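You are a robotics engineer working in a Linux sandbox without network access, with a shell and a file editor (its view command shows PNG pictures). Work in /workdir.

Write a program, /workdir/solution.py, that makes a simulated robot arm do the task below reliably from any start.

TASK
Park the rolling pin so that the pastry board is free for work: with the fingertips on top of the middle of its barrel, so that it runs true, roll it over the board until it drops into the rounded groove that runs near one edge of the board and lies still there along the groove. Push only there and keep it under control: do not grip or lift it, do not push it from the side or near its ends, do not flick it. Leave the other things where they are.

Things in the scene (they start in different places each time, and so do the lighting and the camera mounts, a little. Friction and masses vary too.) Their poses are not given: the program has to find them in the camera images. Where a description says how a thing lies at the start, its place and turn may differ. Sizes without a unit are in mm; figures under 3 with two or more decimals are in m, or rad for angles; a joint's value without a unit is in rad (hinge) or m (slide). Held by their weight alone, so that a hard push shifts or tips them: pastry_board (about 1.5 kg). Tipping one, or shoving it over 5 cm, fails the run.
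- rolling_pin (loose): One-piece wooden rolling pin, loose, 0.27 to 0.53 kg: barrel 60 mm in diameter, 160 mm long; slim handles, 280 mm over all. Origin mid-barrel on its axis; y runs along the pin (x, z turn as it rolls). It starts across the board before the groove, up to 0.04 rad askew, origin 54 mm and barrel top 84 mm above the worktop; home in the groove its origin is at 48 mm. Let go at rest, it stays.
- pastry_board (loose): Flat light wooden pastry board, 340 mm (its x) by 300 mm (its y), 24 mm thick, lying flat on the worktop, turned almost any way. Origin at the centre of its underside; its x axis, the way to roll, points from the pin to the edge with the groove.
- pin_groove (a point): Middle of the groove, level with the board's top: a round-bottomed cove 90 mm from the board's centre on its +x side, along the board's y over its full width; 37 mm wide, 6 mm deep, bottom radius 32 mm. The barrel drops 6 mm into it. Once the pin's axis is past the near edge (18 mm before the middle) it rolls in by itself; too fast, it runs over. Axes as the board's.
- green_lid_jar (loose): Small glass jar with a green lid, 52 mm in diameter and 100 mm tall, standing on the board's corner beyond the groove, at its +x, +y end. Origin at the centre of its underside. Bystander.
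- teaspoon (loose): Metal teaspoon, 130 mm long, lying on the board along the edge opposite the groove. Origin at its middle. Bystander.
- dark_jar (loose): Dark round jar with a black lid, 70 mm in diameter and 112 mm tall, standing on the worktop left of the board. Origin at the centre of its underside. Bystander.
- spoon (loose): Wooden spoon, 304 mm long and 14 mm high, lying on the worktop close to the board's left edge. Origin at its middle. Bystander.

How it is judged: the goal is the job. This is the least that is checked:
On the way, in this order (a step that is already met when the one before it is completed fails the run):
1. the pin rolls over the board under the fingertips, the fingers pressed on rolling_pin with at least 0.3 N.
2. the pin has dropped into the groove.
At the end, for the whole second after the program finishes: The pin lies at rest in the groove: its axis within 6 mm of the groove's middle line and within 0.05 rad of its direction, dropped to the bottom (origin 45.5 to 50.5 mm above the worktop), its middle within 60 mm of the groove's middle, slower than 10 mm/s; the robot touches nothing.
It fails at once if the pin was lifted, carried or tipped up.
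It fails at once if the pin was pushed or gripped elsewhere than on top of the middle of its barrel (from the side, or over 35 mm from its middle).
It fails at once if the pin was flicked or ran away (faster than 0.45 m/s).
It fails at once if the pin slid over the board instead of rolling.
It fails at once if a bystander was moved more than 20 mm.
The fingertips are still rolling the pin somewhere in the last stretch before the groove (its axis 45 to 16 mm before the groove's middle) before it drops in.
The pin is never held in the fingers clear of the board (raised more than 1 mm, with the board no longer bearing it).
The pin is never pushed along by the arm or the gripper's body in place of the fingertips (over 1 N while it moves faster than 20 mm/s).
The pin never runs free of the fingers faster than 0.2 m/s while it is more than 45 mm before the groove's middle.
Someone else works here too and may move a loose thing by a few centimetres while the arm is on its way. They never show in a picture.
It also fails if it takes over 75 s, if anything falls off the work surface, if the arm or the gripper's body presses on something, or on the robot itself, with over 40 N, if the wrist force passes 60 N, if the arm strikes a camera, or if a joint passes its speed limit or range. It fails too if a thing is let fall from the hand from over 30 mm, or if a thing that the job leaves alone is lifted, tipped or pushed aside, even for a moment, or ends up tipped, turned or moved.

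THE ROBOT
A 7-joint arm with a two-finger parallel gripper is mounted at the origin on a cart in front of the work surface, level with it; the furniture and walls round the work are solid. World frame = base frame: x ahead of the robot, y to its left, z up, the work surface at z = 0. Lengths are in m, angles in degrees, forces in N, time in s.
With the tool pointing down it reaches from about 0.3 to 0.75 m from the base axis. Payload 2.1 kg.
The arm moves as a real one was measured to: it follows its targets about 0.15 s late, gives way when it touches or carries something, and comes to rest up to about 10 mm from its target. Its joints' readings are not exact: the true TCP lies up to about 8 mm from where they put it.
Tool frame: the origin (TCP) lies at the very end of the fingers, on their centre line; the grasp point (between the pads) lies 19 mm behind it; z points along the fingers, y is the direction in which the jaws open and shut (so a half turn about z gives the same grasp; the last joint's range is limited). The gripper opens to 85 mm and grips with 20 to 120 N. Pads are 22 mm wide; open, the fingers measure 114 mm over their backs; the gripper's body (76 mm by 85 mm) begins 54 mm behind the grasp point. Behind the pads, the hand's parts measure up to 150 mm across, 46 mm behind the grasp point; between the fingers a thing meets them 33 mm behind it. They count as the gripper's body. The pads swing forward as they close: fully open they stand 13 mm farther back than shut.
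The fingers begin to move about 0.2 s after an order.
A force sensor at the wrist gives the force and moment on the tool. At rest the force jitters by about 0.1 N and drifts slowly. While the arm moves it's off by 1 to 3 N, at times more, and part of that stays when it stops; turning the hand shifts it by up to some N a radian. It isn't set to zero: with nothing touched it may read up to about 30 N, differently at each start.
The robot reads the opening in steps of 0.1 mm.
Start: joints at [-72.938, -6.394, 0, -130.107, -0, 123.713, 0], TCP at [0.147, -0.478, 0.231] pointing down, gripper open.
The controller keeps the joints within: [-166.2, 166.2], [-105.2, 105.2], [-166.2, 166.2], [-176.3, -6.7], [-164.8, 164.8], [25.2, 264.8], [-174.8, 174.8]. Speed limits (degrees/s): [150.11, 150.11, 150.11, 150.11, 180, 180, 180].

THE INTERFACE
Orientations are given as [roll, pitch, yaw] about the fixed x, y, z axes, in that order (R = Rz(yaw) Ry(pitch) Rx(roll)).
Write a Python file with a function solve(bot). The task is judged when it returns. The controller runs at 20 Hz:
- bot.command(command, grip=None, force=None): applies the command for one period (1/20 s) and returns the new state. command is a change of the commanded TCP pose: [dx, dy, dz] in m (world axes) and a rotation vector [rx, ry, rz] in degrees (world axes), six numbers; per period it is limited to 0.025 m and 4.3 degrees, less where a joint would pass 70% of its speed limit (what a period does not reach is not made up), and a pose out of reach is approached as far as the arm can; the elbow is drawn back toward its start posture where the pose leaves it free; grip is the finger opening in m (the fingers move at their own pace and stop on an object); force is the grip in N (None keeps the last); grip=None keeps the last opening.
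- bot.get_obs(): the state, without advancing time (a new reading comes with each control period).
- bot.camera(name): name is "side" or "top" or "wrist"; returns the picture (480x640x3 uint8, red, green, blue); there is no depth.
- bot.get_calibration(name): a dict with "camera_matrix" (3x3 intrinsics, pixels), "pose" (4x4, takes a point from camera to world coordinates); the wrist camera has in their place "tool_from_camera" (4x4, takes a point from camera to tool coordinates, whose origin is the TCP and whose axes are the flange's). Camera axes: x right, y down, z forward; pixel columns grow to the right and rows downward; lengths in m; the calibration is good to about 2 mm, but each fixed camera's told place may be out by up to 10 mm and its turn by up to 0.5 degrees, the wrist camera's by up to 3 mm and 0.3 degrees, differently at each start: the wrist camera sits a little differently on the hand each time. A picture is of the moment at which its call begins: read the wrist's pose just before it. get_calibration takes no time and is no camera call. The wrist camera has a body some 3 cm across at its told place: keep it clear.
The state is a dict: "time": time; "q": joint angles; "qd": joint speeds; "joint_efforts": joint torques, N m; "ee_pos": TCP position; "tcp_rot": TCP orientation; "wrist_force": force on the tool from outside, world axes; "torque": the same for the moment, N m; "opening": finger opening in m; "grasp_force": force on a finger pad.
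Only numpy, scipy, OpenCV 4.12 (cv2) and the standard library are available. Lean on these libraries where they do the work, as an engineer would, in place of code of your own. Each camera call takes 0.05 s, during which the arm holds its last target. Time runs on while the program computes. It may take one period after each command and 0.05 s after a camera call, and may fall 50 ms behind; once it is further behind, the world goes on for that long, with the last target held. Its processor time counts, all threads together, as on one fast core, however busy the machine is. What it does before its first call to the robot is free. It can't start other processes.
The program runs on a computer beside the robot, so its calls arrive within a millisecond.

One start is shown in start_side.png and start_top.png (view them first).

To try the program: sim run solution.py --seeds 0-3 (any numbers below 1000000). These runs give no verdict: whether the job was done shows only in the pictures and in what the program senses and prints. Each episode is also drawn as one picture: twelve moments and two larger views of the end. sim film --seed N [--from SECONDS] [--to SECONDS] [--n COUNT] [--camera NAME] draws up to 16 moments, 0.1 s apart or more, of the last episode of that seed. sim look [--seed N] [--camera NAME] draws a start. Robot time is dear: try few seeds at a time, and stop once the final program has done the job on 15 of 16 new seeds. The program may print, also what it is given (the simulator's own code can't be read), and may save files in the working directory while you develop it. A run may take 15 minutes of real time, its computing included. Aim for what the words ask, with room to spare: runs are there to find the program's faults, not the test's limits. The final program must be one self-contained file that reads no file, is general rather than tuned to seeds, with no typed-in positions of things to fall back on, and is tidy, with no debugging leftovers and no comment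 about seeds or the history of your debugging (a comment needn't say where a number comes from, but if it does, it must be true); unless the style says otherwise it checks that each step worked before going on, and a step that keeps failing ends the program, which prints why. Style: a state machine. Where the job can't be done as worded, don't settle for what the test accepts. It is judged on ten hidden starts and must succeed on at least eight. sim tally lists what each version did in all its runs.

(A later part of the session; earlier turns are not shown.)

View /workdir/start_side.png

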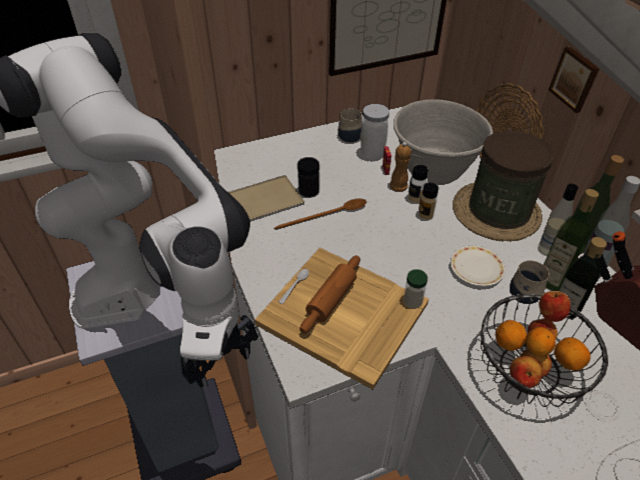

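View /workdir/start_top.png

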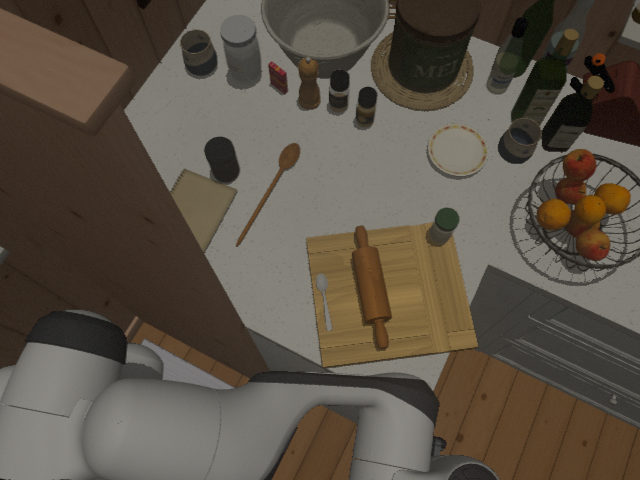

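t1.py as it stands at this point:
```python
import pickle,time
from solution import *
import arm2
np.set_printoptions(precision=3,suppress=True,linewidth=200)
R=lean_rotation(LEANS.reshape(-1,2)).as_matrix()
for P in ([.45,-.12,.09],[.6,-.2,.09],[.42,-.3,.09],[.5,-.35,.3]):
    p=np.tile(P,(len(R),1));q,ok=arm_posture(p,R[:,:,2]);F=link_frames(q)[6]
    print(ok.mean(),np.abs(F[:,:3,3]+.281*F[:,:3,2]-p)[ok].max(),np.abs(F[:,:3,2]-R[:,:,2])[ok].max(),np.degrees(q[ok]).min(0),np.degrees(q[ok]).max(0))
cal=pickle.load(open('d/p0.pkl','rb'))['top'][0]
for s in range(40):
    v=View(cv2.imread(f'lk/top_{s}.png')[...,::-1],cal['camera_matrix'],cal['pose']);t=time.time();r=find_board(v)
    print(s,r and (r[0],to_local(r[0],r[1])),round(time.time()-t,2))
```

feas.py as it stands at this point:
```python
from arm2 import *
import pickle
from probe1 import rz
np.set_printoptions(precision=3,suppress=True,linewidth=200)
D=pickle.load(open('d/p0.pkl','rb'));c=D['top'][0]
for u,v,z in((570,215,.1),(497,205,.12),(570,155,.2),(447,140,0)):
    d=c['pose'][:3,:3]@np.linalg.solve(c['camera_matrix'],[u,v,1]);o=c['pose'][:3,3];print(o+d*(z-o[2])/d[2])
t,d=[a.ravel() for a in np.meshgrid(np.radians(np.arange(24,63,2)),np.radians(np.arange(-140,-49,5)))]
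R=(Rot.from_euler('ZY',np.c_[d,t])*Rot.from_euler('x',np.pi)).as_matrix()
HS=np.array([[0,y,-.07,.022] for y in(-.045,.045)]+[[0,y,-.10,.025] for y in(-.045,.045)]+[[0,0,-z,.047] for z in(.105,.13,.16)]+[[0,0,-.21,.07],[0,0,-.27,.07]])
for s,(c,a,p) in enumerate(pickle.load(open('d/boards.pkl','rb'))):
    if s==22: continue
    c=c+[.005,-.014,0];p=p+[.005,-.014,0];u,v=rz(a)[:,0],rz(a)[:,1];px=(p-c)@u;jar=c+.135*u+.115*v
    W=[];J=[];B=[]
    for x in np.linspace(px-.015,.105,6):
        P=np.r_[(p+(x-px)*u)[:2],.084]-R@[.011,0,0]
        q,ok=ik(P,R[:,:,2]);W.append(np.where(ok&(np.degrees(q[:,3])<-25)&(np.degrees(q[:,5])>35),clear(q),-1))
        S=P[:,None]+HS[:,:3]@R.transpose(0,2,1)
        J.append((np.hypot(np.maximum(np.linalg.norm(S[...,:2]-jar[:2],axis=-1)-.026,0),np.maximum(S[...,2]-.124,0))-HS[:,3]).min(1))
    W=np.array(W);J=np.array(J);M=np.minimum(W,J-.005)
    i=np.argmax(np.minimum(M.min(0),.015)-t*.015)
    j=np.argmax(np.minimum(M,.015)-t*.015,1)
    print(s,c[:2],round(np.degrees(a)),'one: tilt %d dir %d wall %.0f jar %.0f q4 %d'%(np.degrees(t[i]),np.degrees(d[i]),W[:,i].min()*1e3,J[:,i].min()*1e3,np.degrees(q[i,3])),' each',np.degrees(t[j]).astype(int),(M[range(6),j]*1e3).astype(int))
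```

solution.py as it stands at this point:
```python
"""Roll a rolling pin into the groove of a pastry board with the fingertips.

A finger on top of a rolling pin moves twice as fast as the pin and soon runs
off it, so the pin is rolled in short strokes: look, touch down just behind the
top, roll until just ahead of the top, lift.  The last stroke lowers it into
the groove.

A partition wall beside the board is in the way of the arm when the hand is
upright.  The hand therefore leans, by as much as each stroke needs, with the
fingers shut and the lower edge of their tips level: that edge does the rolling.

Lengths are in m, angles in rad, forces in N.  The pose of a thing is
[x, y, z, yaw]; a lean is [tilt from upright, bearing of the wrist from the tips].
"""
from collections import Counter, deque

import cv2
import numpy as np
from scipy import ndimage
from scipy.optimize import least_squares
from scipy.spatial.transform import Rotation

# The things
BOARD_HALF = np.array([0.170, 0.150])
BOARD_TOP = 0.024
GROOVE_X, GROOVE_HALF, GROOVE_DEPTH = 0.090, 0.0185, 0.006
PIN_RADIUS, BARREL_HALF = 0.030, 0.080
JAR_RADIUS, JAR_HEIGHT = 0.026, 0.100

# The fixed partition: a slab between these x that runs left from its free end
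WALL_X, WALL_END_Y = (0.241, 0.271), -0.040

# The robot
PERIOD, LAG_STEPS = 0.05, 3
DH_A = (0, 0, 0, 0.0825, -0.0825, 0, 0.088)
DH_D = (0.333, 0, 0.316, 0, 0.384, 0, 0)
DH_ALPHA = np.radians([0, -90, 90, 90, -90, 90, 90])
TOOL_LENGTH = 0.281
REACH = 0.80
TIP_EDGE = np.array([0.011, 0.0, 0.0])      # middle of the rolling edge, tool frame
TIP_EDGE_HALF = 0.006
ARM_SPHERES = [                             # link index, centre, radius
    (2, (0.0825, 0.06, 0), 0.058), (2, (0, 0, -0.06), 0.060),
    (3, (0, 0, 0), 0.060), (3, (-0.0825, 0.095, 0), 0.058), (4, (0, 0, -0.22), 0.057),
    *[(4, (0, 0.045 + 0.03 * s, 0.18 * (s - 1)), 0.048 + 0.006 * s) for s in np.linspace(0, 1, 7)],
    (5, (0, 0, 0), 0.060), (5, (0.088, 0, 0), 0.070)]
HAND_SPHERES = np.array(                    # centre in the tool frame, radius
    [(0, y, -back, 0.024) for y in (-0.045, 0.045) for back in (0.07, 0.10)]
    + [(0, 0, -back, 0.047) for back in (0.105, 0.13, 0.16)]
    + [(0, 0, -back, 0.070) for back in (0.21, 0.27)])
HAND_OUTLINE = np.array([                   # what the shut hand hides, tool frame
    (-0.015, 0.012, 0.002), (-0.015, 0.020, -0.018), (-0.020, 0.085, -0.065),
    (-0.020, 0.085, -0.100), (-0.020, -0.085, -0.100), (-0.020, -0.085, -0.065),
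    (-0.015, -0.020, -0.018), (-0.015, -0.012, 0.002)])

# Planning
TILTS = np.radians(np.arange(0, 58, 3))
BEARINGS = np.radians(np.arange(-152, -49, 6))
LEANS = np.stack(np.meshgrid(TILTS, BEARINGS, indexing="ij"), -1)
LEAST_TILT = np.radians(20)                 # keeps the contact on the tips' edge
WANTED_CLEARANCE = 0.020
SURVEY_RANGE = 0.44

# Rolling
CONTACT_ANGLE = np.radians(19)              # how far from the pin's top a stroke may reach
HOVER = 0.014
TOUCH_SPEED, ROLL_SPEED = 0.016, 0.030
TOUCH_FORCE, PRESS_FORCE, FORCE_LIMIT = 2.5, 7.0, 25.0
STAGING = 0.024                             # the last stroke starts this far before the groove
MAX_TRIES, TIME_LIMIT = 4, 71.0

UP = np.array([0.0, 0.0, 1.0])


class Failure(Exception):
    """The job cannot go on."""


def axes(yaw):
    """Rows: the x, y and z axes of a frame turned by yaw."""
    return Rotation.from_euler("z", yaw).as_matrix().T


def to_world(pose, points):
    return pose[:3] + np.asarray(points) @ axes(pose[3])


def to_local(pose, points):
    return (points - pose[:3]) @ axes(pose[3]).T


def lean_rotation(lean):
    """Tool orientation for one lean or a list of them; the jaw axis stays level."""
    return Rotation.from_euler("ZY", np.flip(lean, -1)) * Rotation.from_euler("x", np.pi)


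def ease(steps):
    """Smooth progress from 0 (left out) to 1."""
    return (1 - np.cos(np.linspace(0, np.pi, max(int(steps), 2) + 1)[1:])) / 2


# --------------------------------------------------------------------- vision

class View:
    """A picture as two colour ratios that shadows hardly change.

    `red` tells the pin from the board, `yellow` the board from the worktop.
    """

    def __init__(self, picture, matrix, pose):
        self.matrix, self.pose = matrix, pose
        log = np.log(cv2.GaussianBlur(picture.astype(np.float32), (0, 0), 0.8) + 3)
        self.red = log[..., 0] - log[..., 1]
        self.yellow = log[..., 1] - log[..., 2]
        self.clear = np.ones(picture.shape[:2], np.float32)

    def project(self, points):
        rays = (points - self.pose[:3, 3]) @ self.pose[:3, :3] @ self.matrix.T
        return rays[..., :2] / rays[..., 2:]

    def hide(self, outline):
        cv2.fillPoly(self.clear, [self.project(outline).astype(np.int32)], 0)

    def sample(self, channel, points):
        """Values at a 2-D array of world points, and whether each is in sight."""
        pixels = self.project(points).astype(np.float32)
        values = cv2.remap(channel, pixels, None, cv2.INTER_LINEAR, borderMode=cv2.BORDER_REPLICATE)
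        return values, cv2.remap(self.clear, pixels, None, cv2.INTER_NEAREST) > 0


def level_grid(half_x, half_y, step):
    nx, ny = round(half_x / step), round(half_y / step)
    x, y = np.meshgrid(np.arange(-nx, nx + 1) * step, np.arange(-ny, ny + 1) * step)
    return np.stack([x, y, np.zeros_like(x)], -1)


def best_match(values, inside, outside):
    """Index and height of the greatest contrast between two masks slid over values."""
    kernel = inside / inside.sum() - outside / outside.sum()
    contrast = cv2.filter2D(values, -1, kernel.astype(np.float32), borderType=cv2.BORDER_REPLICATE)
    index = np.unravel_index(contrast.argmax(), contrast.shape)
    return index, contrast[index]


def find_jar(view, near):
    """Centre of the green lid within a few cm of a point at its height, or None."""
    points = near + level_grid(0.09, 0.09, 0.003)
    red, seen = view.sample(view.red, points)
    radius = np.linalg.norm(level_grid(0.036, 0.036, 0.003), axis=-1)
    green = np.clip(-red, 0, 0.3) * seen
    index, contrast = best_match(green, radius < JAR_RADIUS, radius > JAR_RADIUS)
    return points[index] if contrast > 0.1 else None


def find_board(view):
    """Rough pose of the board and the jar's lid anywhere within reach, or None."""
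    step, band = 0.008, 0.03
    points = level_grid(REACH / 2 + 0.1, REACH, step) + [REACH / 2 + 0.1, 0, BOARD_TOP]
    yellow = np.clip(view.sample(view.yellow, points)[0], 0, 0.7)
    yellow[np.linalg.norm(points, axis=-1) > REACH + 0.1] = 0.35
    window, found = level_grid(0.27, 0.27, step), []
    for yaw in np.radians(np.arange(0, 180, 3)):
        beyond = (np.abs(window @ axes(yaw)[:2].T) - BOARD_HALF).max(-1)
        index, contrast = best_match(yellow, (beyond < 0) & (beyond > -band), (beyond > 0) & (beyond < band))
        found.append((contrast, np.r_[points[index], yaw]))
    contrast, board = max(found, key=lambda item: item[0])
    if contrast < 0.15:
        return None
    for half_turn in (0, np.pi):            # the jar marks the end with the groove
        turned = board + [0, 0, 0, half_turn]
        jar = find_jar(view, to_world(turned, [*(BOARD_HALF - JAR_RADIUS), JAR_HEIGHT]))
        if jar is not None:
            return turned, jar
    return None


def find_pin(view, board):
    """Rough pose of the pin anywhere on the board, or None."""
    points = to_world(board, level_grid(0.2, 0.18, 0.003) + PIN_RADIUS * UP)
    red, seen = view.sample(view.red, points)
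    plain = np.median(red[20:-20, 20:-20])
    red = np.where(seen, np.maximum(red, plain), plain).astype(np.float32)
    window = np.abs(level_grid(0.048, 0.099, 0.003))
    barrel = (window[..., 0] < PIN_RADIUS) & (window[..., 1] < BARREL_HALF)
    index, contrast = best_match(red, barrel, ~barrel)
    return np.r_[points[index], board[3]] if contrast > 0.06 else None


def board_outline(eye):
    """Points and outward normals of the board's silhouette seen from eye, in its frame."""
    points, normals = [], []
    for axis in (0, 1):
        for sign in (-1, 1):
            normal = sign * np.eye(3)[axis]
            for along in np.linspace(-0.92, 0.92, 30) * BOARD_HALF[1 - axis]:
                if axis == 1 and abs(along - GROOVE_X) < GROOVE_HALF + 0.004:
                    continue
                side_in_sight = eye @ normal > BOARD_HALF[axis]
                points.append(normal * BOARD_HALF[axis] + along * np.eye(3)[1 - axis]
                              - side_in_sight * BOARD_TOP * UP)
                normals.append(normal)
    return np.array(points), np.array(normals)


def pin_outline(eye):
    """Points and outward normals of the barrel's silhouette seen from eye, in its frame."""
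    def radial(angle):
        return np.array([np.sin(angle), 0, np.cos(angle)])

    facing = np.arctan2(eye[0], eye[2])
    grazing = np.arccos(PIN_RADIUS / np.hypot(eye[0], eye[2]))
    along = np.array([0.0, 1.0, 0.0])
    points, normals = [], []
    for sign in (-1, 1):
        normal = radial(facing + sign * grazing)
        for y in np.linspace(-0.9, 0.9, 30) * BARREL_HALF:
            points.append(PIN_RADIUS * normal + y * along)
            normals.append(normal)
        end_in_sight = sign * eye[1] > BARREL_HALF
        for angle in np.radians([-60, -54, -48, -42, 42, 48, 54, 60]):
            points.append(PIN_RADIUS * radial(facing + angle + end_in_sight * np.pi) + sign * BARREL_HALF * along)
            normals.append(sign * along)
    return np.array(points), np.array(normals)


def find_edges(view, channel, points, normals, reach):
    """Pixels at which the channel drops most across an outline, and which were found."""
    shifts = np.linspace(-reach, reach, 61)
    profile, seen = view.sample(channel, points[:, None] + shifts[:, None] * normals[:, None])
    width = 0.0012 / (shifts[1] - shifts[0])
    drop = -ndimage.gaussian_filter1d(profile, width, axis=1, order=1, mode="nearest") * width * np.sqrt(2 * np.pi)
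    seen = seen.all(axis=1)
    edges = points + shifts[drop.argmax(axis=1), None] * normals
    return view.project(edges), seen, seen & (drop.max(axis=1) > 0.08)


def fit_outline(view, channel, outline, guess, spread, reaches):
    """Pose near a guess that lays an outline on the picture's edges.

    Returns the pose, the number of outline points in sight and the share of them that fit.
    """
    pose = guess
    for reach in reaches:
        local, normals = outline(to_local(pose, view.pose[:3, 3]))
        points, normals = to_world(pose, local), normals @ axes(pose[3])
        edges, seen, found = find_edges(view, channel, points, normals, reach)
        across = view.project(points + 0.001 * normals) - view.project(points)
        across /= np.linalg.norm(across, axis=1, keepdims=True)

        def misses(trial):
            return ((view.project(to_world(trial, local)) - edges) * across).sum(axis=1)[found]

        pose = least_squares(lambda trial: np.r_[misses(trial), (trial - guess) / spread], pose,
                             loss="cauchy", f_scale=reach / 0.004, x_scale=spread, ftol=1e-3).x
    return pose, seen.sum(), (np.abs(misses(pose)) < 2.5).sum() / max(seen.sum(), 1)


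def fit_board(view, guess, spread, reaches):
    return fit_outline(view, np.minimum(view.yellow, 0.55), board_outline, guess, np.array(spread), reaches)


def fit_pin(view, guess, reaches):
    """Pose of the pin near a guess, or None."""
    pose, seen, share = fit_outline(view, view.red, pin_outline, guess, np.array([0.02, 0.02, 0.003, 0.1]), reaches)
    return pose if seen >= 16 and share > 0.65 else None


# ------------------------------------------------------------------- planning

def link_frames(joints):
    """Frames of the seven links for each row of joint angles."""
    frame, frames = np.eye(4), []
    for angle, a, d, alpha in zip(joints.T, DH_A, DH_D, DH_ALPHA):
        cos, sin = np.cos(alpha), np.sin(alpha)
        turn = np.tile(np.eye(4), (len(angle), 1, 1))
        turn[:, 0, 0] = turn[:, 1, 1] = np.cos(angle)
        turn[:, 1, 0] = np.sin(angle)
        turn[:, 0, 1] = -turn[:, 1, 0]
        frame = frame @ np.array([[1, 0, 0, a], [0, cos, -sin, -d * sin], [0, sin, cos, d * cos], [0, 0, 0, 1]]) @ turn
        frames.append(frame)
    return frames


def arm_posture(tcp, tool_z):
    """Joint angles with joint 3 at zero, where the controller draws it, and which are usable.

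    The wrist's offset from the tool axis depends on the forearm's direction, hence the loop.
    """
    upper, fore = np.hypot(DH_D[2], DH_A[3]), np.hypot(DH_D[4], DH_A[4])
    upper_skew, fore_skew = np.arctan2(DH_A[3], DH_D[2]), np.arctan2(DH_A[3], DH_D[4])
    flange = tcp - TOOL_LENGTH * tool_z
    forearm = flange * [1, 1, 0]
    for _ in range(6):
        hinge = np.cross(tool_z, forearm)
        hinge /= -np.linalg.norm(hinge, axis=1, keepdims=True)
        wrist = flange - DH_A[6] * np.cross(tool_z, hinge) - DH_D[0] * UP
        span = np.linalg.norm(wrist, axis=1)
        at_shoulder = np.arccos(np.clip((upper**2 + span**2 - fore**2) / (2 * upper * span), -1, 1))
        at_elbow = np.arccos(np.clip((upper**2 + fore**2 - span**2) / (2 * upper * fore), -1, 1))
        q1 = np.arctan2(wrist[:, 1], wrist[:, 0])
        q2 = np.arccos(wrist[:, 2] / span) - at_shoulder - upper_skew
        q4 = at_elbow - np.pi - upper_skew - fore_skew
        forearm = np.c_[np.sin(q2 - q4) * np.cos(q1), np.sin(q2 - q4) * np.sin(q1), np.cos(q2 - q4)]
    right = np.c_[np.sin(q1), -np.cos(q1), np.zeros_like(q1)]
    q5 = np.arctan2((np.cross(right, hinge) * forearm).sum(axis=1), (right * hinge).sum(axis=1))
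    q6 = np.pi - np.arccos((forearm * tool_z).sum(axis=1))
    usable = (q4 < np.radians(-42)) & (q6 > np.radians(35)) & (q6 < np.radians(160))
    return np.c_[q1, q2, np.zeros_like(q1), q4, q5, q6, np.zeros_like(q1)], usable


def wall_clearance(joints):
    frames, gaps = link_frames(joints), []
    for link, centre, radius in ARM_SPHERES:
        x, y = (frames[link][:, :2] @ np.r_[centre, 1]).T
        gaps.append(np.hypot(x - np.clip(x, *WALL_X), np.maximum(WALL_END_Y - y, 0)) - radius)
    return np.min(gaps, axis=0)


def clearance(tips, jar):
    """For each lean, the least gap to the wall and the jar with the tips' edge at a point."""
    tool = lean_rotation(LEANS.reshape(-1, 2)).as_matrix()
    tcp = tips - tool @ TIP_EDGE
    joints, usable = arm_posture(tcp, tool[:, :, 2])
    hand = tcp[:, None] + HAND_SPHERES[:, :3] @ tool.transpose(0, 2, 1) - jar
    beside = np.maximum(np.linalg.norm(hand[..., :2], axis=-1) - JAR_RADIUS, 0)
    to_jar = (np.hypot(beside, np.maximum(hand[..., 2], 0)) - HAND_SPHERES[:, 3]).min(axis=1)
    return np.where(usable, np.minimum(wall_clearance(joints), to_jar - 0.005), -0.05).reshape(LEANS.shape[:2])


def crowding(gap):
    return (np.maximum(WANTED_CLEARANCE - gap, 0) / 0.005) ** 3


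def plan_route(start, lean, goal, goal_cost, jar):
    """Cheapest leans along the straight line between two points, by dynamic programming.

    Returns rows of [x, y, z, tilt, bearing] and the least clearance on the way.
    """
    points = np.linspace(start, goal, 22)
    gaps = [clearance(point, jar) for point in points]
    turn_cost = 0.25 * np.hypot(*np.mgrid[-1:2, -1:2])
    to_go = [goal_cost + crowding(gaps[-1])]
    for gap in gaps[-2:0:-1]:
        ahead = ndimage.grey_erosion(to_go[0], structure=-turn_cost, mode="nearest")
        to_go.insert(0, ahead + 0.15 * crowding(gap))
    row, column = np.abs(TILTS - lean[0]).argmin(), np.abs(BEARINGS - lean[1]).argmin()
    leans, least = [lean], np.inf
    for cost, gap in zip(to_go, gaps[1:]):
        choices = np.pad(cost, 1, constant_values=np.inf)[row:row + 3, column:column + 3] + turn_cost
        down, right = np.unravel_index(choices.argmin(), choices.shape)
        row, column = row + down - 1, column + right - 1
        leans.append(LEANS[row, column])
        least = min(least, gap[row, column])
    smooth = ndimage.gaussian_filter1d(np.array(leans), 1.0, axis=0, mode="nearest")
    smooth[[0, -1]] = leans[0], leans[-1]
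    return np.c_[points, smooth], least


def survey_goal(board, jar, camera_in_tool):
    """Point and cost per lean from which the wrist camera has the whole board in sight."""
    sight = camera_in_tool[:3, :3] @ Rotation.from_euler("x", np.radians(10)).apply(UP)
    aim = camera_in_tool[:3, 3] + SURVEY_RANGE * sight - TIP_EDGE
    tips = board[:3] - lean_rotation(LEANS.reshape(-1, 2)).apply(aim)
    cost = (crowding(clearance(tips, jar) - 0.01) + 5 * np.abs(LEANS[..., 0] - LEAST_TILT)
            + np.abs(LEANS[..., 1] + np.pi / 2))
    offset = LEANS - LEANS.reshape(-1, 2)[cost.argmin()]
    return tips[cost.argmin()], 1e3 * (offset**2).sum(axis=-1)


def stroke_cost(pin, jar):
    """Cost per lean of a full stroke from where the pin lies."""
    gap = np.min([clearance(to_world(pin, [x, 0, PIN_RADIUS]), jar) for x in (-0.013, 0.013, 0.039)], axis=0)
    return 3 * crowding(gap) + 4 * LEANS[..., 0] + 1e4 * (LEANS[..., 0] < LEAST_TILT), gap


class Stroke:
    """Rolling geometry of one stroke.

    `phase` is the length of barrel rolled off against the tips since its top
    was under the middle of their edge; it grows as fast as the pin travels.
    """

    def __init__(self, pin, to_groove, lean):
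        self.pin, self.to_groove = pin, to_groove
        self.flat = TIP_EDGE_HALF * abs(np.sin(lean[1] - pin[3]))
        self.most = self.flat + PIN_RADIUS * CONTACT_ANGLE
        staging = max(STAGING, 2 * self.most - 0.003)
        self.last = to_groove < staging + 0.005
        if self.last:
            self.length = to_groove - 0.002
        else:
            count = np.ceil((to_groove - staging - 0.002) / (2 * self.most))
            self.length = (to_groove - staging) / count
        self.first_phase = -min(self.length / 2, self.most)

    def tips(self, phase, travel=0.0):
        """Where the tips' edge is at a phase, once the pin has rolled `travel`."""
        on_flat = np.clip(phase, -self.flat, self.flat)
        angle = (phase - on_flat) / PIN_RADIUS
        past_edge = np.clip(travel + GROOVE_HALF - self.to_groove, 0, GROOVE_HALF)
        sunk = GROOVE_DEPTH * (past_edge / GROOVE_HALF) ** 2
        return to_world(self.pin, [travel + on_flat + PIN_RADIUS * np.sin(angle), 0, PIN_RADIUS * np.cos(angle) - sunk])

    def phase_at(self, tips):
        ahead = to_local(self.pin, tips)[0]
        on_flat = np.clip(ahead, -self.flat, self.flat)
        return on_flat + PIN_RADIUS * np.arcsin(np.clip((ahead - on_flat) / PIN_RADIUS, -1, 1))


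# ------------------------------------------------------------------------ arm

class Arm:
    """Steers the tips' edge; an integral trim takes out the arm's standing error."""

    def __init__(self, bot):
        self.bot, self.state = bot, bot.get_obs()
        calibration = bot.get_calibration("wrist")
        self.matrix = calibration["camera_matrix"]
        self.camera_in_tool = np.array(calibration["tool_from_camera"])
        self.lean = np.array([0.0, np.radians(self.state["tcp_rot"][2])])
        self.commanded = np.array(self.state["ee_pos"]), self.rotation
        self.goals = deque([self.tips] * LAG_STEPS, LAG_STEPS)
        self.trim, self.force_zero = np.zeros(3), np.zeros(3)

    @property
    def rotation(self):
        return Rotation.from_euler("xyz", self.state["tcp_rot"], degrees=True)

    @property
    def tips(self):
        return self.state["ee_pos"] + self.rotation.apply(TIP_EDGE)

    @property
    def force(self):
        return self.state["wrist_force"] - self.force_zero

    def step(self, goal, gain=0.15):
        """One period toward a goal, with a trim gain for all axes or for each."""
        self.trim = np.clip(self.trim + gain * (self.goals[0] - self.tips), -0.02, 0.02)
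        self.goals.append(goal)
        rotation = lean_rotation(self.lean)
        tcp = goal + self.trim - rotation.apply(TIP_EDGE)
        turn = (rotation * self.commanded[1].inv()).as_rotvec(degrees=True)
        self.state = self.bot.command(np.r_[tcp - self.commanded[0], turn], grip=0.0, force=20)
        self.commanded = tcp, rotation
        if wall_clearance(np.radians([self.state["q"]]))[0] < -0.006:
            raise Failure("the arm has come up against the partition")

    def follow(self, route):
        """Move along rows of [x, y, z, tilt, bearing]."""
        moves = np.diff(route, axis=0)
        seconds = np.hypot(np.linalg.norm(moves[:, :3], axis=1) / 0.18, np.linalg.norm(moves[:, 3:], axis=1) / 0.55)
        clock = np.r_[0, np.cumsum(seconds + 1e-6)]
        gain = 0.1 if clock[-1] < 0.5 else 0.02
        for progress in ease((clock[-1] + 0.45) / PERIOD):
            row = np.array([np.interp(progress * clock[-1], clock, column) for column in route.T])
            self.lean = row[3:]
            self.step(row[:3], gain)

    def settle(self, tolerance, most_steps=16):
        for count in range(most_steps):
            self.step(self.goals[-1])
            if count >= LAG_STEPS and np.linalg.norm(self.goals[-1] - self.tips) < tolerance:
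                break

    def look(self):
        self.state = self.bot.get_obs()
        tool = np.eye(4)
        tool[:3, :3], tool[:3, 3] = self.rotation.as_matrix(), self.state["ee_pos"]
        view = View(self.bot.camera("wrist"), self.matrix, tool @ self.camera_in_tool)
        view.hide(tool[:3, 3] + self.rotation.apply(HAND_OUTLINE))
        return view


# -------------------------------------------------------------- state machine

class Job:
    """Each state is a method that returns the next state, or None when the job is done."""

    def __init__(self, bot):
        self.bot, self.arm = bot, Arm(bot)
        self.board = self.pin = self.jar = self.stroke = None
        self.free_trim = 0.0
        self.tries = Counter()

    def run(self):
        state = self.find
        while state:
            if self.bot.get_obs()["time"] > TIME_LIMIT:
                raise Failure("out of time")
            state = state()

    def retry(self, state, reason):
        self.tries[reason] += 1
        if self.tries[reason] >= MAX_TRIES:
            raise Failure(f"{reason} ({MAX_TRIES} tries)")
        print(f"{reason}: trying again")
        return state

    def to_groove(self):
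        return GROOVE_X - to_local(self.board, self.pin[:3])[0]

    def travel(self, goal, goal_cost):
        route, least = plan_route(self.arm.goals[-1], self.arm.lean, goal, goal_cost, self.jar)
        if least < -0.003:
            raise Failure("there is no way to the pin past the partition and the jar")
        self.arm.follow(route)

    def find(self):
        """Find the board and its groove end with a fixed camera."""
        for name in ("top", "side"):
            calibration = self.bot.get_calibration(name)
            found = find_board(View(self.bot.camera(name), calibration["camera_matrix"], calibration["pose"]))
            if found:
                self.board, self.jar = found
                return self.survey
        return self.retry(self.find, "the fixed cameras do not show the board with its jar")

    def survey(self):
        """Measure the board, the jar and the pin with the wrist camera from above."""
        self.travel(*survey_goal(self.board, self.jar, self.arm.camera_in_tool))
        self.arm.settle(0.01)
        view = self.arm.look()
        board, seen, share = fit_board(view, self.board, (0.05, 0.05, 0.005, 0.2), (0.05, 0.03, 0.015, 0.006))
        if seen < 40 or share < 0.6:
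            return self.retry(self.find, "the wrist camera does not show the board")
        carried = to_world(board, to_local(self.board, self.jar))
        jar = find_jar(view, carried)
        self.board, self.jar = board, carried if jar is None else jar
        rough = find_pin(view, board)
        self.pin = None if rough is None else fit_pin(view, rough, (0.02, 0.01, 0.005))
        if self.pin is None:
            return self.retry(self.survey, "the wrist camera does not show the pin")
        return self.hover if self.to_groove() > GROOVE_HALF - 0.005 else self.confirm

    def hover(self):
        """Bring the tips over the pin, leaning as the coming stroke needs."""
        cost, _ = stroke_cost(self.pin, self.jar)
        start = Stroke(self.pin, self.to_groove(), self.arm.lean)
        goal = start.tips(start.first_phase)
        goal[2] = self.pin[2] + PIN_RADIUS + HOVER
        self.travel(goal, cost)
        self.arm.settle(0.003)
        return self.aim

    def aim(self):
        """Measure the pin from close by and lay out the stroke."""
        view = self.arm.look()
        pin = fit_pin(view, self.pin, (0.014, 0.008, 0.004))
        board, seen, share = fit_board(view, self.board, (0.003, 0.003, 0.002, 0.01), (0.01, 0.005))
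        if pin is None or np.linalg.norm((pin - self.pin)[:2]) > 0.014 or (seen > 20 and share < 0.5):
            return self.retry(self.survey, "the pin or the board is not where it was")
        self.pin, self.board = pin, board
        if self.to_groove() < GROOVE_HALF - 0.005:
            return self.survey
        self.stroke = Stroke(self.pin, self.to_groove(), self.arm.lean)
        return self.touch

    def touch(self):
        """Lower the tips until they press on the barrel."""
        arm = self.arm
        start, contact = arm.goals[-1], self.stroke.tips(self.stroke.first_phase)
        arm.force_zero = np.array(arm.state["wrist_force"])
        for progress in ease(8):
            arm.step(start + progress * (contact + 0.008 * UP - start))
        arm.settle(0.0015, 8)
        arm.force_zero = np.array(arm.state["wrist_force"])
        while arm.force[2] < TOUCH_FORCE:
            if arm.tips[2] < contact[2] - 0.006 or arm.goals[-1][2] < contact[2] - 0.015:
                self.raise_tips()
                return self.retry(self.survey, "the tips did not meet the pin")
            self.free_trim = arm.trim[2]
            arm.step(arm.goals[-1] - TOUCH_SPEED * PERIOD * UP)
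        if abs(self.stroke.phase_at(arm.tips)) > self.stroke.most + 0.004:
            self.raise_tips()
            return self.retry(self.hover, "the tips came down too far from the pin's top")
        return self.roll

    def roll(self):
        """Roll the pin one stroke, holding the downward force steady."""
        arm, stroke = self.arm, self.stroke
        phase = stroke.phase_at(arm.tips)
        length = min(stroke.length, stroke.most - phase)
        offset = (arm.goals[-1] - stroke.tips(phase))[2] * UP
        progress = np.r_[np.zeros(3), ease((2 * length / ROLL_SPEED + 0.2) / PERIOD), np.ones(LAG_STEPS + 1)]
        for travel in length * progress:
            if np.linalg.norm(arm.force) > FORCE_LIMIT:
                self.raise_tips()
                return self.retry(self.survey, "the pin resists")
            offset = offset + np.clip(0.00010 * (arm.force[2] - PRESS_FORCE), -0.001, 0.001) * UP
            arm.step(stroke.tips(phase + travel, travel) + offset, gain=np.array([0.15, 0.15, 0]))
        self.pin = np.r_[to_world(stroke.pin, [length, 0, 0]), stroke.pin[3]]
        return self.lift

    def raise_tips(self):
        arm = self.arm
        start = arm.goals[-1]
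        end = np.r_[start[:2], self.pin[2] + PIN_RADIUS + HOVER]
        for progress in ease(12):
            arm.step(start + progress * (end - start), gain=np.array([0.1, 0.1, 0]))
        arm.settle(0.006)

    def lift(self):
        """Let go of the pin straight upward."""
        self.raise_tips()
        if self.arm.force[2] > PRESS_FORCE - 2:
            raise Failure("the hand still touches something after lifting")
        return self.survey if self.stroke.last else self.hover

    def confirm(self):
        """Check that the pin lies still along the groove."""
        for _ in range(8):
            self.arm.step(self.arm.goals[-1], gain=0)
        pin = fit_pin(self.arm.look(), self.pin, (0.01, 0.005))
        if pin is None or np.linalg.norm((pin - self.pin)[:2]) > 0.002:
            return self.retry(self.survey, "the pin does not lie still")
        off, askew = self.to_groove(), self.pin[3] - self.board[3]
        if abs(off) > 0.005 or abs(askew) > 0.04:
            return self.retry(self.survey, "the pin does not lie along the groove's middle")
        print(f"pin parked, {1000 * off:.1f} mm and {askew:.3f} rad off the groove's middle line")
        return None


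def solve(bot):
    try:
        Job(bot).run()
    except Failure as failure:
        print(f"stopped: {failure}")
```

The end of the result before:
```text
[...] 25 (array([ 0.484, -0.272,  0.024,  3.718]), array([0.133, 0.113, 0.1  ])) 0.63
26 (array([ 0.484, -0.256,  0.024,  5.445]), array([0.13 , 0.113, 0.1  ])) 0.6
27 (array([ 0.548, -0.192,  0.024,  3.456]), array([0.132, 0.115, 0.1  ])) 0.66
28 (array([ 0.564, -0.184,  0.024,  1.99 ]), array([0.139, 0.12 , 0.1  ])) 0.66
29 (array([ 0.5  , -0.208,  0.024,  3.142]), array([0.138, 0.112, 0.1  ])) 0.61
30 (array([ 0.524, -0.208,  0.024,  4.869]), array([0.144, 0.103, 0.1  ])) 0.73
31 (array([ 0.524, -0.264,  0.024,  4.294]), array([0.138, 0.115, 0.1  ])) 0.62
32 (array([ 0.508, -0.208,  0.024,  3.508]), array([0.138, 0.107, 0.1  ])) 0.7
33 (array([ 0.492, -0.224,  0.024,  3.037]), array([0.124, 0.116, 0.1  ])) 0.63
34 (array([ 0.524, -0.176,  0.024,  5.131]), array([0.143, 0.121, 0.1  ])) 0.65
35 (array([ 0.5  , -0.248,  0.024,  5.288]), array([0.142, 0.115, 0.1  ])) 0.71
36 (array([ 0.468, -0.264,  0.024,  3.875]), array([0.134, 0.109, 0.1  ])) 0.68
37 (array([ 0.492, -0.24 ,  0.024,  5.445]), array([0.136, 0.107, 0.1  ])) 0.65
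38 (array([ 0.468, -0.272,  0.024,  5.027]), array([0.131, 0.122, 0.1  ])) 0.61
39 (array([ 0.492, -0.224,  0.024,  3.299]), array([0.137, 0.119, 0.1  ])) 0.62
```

```bash
cd /workdir; sed -i 's/hinge \/= -np.linalg/hinge \/= np.linalg/; s/np.cross(tool_z, hinge) - DH_D/np.cross(hinge, tool_z) - DH_D/' solution.py; python t1.py | head -4; for s in 20 22; do f=$(sim look --seed $s --camera side | cut -d' ' -f2); mv $f lk/side_$s.png; done; python -c "
import cv2,numpy as np
cv2.imwrite('m.png',np.vstack([np.hstack([cv2.imread(f'lk/{c}_{s}.png') for s in (20,22)]) for c in('top','side')]))"
```

View /workdir/m.png

```text
0.9916666666666667 0.003116617748617212 0.009909080643850654 [ -40.162   -1.017    0.    -155.013   -0.      77.32     0.   ] [-14.931  43.493   0.    -87.896 103.506 159.61    0.   ]
0.9333333333333333 0.001236359531211706 0.003730497739722227 [ -37.772   20.466    0.    -125.512   -0.      71.771    0.   ] [-18.435  66.467   0.    -47.165  96.903 152.677   0.   ]
1.0 0.00027348272781707594 0.0007896538843601975 [ -58.495    7.677    0.    -139.035   -0.      60.005    0.   ] [-35.538  61.336   0.    -54.998  77.706 149.209   0.   ]
0.85 4.801533276538317e-05 0.00010030354312229317 [ -56.33     2.372    0.    -120.365   -0.      55.964    0.   ] [-34.992  51.554   0.    -43.246  65.447 121.526   0.   ]
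```

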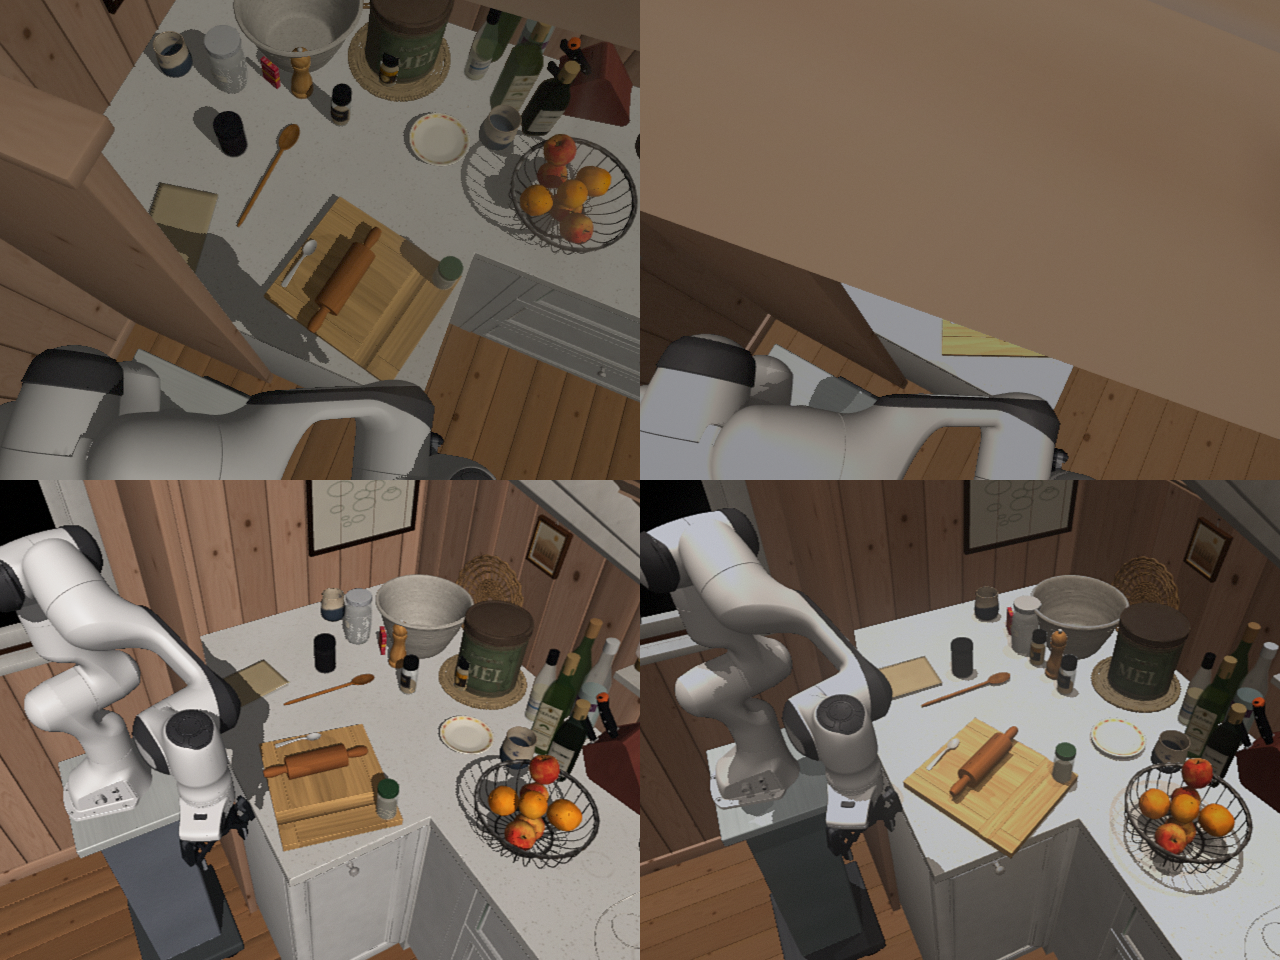

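```bash
cd /workdir; for s in $(seq 0 39); do f=$(sim look --seed $s --camera side | cut -d' ' -f2); mv $f lk/side_$s.png; done
python - <<'E'
s=open('solution.py').read()
s=s.replace("green = np.clip(-red, 0, 0.3) * seen","green = np.clip(-red / 0.15, 0, 1) * seen").replace("return points[index] if contrast > 0.1 else None","return points[index] if contrast > 0.4 else None")
open('solution.py','w').write(s)
E
cat > t2.py <<'E'
import pickle,time
from solution import *
import solution
np.set_printoptions(precision=3,suppress=True,linewidth=200)
D=pickle.load(open('d/p0.pkl','rb'))
bm=best_match;C=[]
def f(*a):
    r=bm(*a);C.append(r[1]);return r
solution.best_match=f
for s in range(40):
    o=[]
    for n in('top','side'):
        cal=D[n][0];C.clear()
        r=find_board(View(cv2.imread(f'lk/{n}_{s}.png')[...,::-1],cal['camera_matrix'],cal['pose']))
        o.append((r and r[0][[0,1,3]],np.array([max(C[:60])]+C[60:])))
    print(s,*o)
E
python t2.py
cat > t3.py <<'E'
import pickle,time,sys
from solution import *
np.set_printoptions(precision=3,suppress=True,linewidth=200)
cit=pickle.load(open('d/p0.pkl','rb'))['wrist'][0]['tool_from_camera']
def dur(r):
    m=np.diff(r,axis=0);return np.hypot(np.linalg.norm(m[:,:3],axis=1)/.18,np.linalg.norm(m[:,3:],axis=1)/.55).sum()+.45
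for s,(c,a,p) in enumerate(pickle.load(open('d/boards.pkl','rb'))):
    if s==22: continue
    t0=time.process_time()
    board=np.r_[c+[.005,-.008,0],a];pin=np.r_[p+[.005,-.008,0],a];jar=to_world(board,[.137,.115,.1])
    r,l=plan_route(np.array([.15,-.488,.231]),np.array([0,-1.273]),*survey_goal(board,jar,cit),jar);T=dur(r);o='%d %3d S%d/%d(%d)'%(s,np.degrees(a),*np.degrees(r[-1,3:]).round(),l*1e3)
    pos,lean=r[-1,:3],r[-1,3:]
    while 1:
        tg=.09-to_local(board,pin[:3])[0];cost,gap=stroke_cost(pin,jar);st=Stroke(pin,tg,lean);g=st.tips(st.first_phase);g[2]=.098
        r,l=plan_route(pos,lean,g,cost,jar);lean=r[-1,3:];T+=dur(r);st=Stroke(pin,tg,lean)
        o+=' | %d/%d r%d s%d'%(*np.degrees(lean).round(),l*1e3,gap[abs(TILTS-lean[0]).argmin(),abs(BEARINGS-lean[1]).argmin()]*1e3)
        L=min(st.length,st.most-st.first_phase);pos=st.tips(st.first_phase+L,L);pos[2]=.098;pin=np.r_[to_world(pin,[L,0,0]),a];T+=2*L/ROLL_SPEED+.55+3
        if st.last:break
    r,l=plan_route(pos,lean,*survey_goal(board,jar,cit),jar);T+=dur(r)
    print(o,'| end',int(l*1e3),'T%.0f cpu%.1f'%(T,time.process_time()-t0))
E
OMP_NUM_THREADS=1 python t3.py
```

```text
0 (array([ 0.484, -0.28 ,  1.833]), array([0.278, 0.907], dtype=float32)) (array([ 0.516, -0.296,  1.885]), array([0.312, 0.882], dtype=float32))
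1 (array([ 0.508, -0.216,  0.419]), array([0.359, 0.908], dtype=float32)) (array([ 0.516, -0.24 ,  0.419]), array([0.392, 0.866], dtype=float32))
2 (array([ 0.492, -0.264,  2.251]), array([0.323, 0.855], dtype=float32)) (array([ 0.476, -0.32 ,  2.251]), array([0.332, 0.879], dtype=float32))
3 (array([ 0.5  , -0.24 ,  4.765]), array([0.284, 0.   , 0.919], dtype=float32)) (array([ 0.508, -0.28 ,  4.765]), array([0.297, 0.002, 0.894], dtype=float32))
4 (array([ 0.5  , -0.24 ,  2.251]), array([0.38 , 0.929], dtype=float32)) (array([ 0.508, -0.288,  2.199]), array([0.329, 0.855], dtype=float32))
5 (array([ 0.468, -0.2  ,  3.299]), array([0.343, 0.038, 0.867], dtype=float32)) (array([ 0.484, -0.256,  3.246]), array([0.404, 0.017, 0.912], dtype=float32))
6 (array([ 0.556, -0.16 ,  4.555]), array([0.277, 0.   , 0.867], dtype=float32)) (array([ 0.556, -0.224,  4.555]), array([0.298, 0.   , 0.877], dtype=float32))
7 (array([ 0.476, -0.232,  2.985]), array([0.419, 0.911], dtype=float32)) (array([ 0.468, -0.288,  2.932]), array([0.338, 0.887], dtype=float32))
8 (array([ 0.54 , -0.248,  5.969]), array([0.368, 0.081, 0.804], dtype=float32)) (array([ 0.54 , -0.296,  5.864]), array([0.312, 0.056, 0.765], dtype=float32))
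9 (array([ 0.5  , -0.272,  5.76 ]), array([0.332, 0.006, 0.911], dtype=float32)) (array([ 0.5  , -0.304,  5.812]), array([0.291, 0.   , 0.848], dtype=float32))
10 (array([ 0.524, -0.248,  2.618]), array([0.295, 0.76 ], dtype=float32)) (None, array([0.268, 0.022, 0.   ], dtype=float32))
11 (array([ 0.492, -0.216,  1.937]), array([0.322, 0.908], dtype=float32)) (array([ 0.516, -0.288,  1.885]), array([0.272, 0.743], dtype=float32))
12 (array([ 0.484, -0.216,  2.67 ]), array([0.315, 0.871], dtype=float32)) (array([ 0.484, -0.28 ,  2.67 ]), array([0.306, 0.904], dtype=float32))
13 (array([ 0.54 , -0.232,  3.089]), array([0.319, 0.868], dtype=float32)) (array([ 0.516, -0.28 ,  3.142]), array([0.359, 0.   , 0.901], dtype=float32))
14 (array([ 0.452, -0.224,  0.   ]), array([0.326, 0.908], dtype=float32)) (array([ 0.46 , -0.256,  6.178]), array([0.341, 0.123, 0.881], dtype=float32))
15 (array([ 0.548, -0.2  ,  1.99 ]), array([0.302, 0.863], dtype=float32)) (array([ 0.548, -0.248,  2.042]), array([0.35 , 0.843], dtype=float32))
16 (array([ 0.548, -0.2  ,  3.56 ]), array([0.377, 0.049, 0.887], dtype=float32)) (array([ 0.564, -0.232,  3.56 ]), array([0.421, 0.023, 0.899], dtype=float32))
17 (array([ 0.524, -0.28 ,  3.718]), array([0.294, 0.008, 0.868], dtype=float32)) (array([ 0.532, -0.312,  3.665]), array([0.365, 0.   , 0.891], dtype=float32))
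18 (array([ 0.54 , -0.192,  2.199]), array([0.312, 0.875], dtype=float32)) (array([ 0.548, -0.224,  2.199]), array([0.334, 0.884], dtype=float32))
19 (array([ 0.476, -0.176,  2.094]), array([0.275, 0.783], dtype=float32)) (array([ 0.492, -0.232,  2.094]), array([0.342, 0.897], dtype=float32))
20 (array([ 0.46 , -0.232,  4.555]), array([0.3  , 0.   , 0.627], dtype=float32)) (array([ 0.444, -0.296,  4.503]), array([0.312, 0.001, 0.9  ], dtype=float32))
21 (array([ 0.492, -0.224,  2.199]), array([0.282, 0.816], dtype=float32)) (array([ 0.516, -0.312,  2.251]), array([0.321, 0.893], dtype=float32))
22 (None, array([0.091], dtype=float32)) (array([ 0.5  , -0.32 ,  5.131]), array([0.303, 0.026, 0.815], dtype=float32))
23 (array([ 0.508, -0.216,  2.409]), array([0.356, 0.862], dtype=float32)) (array([ 0.516, -0.28 ,  2.304]), array([0.363, 0.894], dtype=float32))
24 (array([ 0.524, -0.224,  4.346]), array([0.373, 0.   , 0.933], dtype=float32)) (array([ 0.524, -0.28 ,  4.398]), array([0.376, 0.035, 0.875], dtype=float32))
25 (array([ 0.484, -0.272,  3.718]), array([0.225, 0.   , 0.791], dtype=float32)) (array([ 0.5  , -0.304,  3.718]), array([0.304, 0.   , 0.802], dtype=float32))
26 (array([ 0.484, -0.256,  5.445]), array([0.305, 0.001, 0.886], dtype=float32)) (array([ 0.492, -0.336,  5.445]), array([0.326, 0.112, 0.897], dtype=float32))
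27 (array([ 0.548, -0.192,  3.456]), array([0.33 , 0.003, 0.901], dtype=float32)) (array([ 0.54 , -0.248,  3.403]), array([0.357, 0.   , 0.89 ], dtype=float32))
28 (array([ 0.564, -0.184,  1.99 ]), array([0.358, 0.917], dtype=float32)) (array([ 0.572, -0.256,  1.937]), array([0.359, 0.864], dtype=float32))
29 (array([ 0.5  , -0.208,  3.142]), array([0.301, 0.   , 0.86 ], dtype=float32)) (array([ 0.516, -0.24 ,  3.089]), array([0.266, 0.792], dtype=float32))
30 (array([ 0.524, -0.208,  4.869]), array([0.316, 0.   , 0.934], dtype=float32)) (array([ 0.524, -0.232,  4.869]), array([0.36 , 0.011, 0.877], dtype=float32))
31 (array([ 0.524, -0.264,  4.294]), array([0.367, 0.057, 0.885], dtype=float32)) (array([ 0.524, -0.328,  4.241]), array([0.359, 0.007, 0.907], dtype=float32))
32 (array([ 0.508, -0.208,  3.508]), array([0.333, 0.011, 0.928], dtype=float32)) (array([ 0.516, -0.24 ,  3.456]), array([0.339, 0.014, 0.884], dtype=float32))
33 (array([ 0.492, -0.224,  3.037]), array([0.325, 0.881], dtype=float32)) (array([ 0.54 , -0.232,  3.037]), array([0.313, 0.852], dtype=float32))
34 (array([ 0.524, -0.176,  5.131]), array([0.322, 0.02 , 0.828], dtype=float32)) (array([ 0.516, -0.216,  5.184]), array([0.302, 0.024, 0.827], dtype=float32))
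35 (array([ 0.5  , -0.248,  5.288]), array([0.258, 0.07 , 0.849], dtype=float32)) (array([ 0.5  , -0.296,  5.288]), array([0.329, 0.03 , 0.892], dtype=float32))
36 (array([ 0.468, -0.264,  3.875]), array([0.34 , 0.034, 0.881], dtype=float32)) (array([ 0.468, -0.304,  3.875]), array([0.359, 0.097, 0.838], dtype=float32))
37 (array([ 0.492, -0.24 ,  5.445]), array([0.364, 0.017, 0.903], dtype=float32)) (array([ 0.484, -0.28 ,  5.393]), array([0.305, 0.   , 0.839], dtype=float32))
38 (array([ 0.468, -0.272,  5.027]), array([0.308, 0.015, 0.878], dtype=float32)) (array([ 0.524, -0.288,  5.079]), array([0.381, 0.   , 0.881], dtype=float32))
39 (array([ 0.492, -0.224,  3.299]), array([0.353, 0.022, 0.879], dtype=float32)) (array([ 0.5  , -0.24 ,  3.403]), array([0.303, 0.041, 0.797], dtype=float32))
0 108 S21/-86(20) | 48/-86 r20 s21 | 51/-86 r24 s19 | 54/-80 r21 s17 | 57/-80 r28 s15 | end 20 T29 cpu0.7
1  24 S21/-104(29) | 21/-152 r34 s20 | 30/-152 r22 s14 | 57/-116 r16 s18 | 57/-110 r21 s18 | 57/-104 r22 s19 | 57/-98 r22 s19 | end 19 T44 cpu1.0
2 129 S21/-104(31) | 45/-104 r20 s21 | 48/-104 r20 s21 | 51/-98 r20 s20 | 24/-110 r19 s20 | end 31 T32 cpu0.7
3 276 S24/-86(22) | 45/-146 r20 s17 | 42/-152 r20 s16 | 57/-122 r15 s18 | 57/-122 r27 s29 | 57/-122 r39 s42 | 57/-122 r53 s55 | end 20 T45 cpu1.0
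4 126 S21/-80(20) | 48/-80 r21 s24 | 51/-80 r26 s22 | 54/-80 r24 s21 | 57/-80 r23 s19 | 36/-140 r14 s17 | end 18 T38 cpu1.0
5 186 S21/-98(32) | 54/-86 r17 s19 | 54/-80 r18 s20 | 54/-80 r18 s20 | 54/-80 r18 s19 | 27/-110 r17 s20 | 27/-110 r41 s33 | end 32 T44 cpu1.1
6 261 S21/-110(32) | 57/-98 r14 s14 | 57/-104 r17 s17 | 57/-104 r25 s19 | 57/-104 r23 s19 | end 17 T29 cpu0.7
7 168 S21/-98(32) | 42/-98 r20 s21 | 42/-98 r20 s21 | 42/-98 r20 s21 | 39/-104 r19 s18 | 30/-104 r27 s18 | end 32 T37 cpu0.9
8 335 S21/-86(20) | 39/-80 r17 s18 | 39/-86 r23 s25 | 36/-98 r17 s19 | end 20 T25 cpu0.6
9 333 S21/-80(20) | 45/-80 r17 s18 | 45/-80 r24 s25 | 42/-80 r23 s23 | 39/-86 r20 s21 | end 20 T29 cpu0.7
10 147 S21/-92(20) | 42/-86 r20 s19 | 45/-80 r25 s18 | 48/-80 r28 s19 | 51/-80 r21 s21 | 54/-80 r22 s19 | end 20 T36 cpu1.2
11 111 S21/-110(32) | 45/-92 r20 s20 | 48/-86 r21 s19 | 54/-86 r20 s24 | 57/-86 r25 s21 | 36/-140 r13 s15 | 30/-122 r19 s10 | 27/-104 r13 s5 | end 17 T50 cpu1.2
12 156 S21/-104(31) | 51/-98 r20 s20 | 54/-98 r25 s22 | 54/-98 r20 s19 | 54/-92 r18 s17 | 30/-110 r17 s19 | end 31 T38 cpu0.9
13 180 S24/-86(20) | 42/-80 r20 s19 | 45/-80 r26 s24 | 45/-80 r23 s22 | 45/-80 r20 s20 | 48/-50 r23 s13 | 27/-140 r14 s18 | end 17 T47 cpu1.0
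14 357 S21/-98(29) | 24/-146 r19 s17 | 57/-116 r16 s18 | 57/-110 r21 s24 | 57/-110 r21 s24 | end 20 T33 cpu0.7
15 114 S21/-116(33) | 57/-86 r13 s14 | 57/-80 r20 s6 | 57/-74 r11 s-2 | 57/-68 r3 s-10 | 57/-62 r3 s-12 | 54/-146 r-29 s-6 | end 15 T46 cpu1.1
16 207 S18/-110(28) | 57/-74 r10 s21 | 57/-68 r21 s19 | 54/-50 r15 s15 | 45/-146 r13 s19 | end 28 T36 cpu0.8
17 213 S21/-92(21) | 42/-68 r18 s19 | 42/-68 r21 s22 | 42/-68 r25 s27 | 39/-68 r23 s22 | 36/-56 r16 s18 | end 20 T38 cpu0.9
18 126 S21/-110(34) | 51/-152 r15 s6 | 48/-140 r16 s7 | 45/-128 r15 s7 | end 16 T26 cpu0.6
19 119 S18/-92(32) | 57/-98 r18 s18 | 48/-152 r14 s18 | 45/-146 r27 s18 | 45/-134 r25 s18 | 39/-110 r20 s13 | end 20 T40 cpu0.8
20 258 S21/-92(27) | 21/-104 r29 s17 | 21/-110 r31 s19 | 21/-110 r26 s18 | 21/-110 r23 s18 | 21/-110 r22 s18 | 21/-110 r22 s18 | end 26 T40 cpu1.2
21 129 S24/-86(22) | 45/-80 r20 s17 | 51/-80 r27 s25 | 54/-80 r26 s23 | 57/-80 r24 s22 | 24/-122 r16 s19 | end 18 T37 cpu1.0
23 135 S24/-86(22) | 48/-86 r20 s21 | 51/-86 r27 s19 | 54/-86 r25 s18 | 30/-122 r16 s20 | end 21 T32 cpu0.7
24 252 S21/-110(32) | 57/-98 r15 s16 | 57/-110 r15 s14 | 57/-116 r19 s14 | 57/-128 r18 s17 | 57/-128 r25 s23 | 57/-128 r26 s23 | end 20 T41 cpu1.1
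25 213 S21/-92(31) | 45/-74 r18 s20 | 45/-74 r24 s25 | 45/-74 r30 s32 | 45/-74 r36 s30 | 39/-74 r26 s23 | 36/-74 r26 s19 | end 28 T44 cpu1.3
26 315 S21/-80(20) | 42/-80 r18 s19 | 42/-80 r27 s28 | 42/-80 r36 s37 | 36/-80 r28 s29 | end 20 T28 cpu0.7
27 198 S21/-116(33) | 48/-62 r15 s17 | 45/-68 r15 s9 | 27/-152 r11 s13 | end 33 T28 cpu0.6
28 111 S24/-86(19) | 45/-92 r20 s17 | 51/-92 r27 s21 | 54/-86 r22 s20 | 57/-80 r21 s18 | 57/-74 r20 s8 | 57/-74 r16 s0 | 57/-68 r10 s-5 | 51/-146 r-19 s-2 | end 8 T56 cpu1.2
29 180 S21/-110(34) | 57/-92 r15 s19 | 57/-86 r19 s20 | 57/-86 r18 s19 | 57/-80 r17 s17 | 33/-122 r11 s19 | end 34 T41 cpu0.8
30 279 S21/-110(34) | 57/-98 r18 s20 | 57/-104 r25 s21 | 57/-104 r26 s21 | 57/-104 r24 s21 | end 20 T30 cpu0.8
31 243 S21/-92(23) | 42/-80 r19 s19 | 42/-80 r29 s31 | 42/-80 r41 s28 | 42/-80 r36 s23 | end 20 T30 cpu0.8
32 198 S21/-110(34) | 48/-92 r20 s22 | 45/-80 r18 s16 | 30/-152 r14 s16 | 21/-152 r31 s18 | 21/-134 r26 s18 | end 34 T38 cpu0.8
33 177 S21/-110(30) | 54/-92 r18 s19 | 54/-86 r19 s19 | 57/-62 r26 s19 | 36/-134 r10 s22 | end 30 T35 cpu0.7
34 294 S21/-104(32) | 51/-152 r7 s4 | 57/-74 r-4 s12 | 57/-92 r18 s19 | 57/-92 r26 s22 | 57/-92 r25 s21 | end 18 T40 cpu0.9
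35 303 S21/-80(20) | 42/-80 r19 s19 | 42/-80 r28 s28 | 39/-80 r29 s29 | 36/-80 r30 s29 | end 20 T28 cpu0.9
36 222 S21/-104(31) | 45/-80 r18 s20 | 42/-74 r17 s17 | 42/-110 r21 s19 | 36/-98 r20 s18 | end 28 T31 cpu0.8
37 312 S21/-110(34) | 36/-152 r16 s16 | 57/-128 r17 s18 | 57/-128 r20 s21 | 57/-128 r24 s26 | 57/-128 r30 s33 | end 20 T38 cpu0.9
38 291 S21/-104(29) | 42/-104 r18 s19 | 42/-104 r28 s29 | 42/-104 r39 s40 | end 20 T23 cpu0.6
39 192 S18/-98(29) | 51/-92 r19 s22 | 48/-80 r16 s18 | 33/-134 r17 s20 | 33/-134 r36 s20 | 27/-134 r38 s18 | end 29 T38 cpu0.9
```

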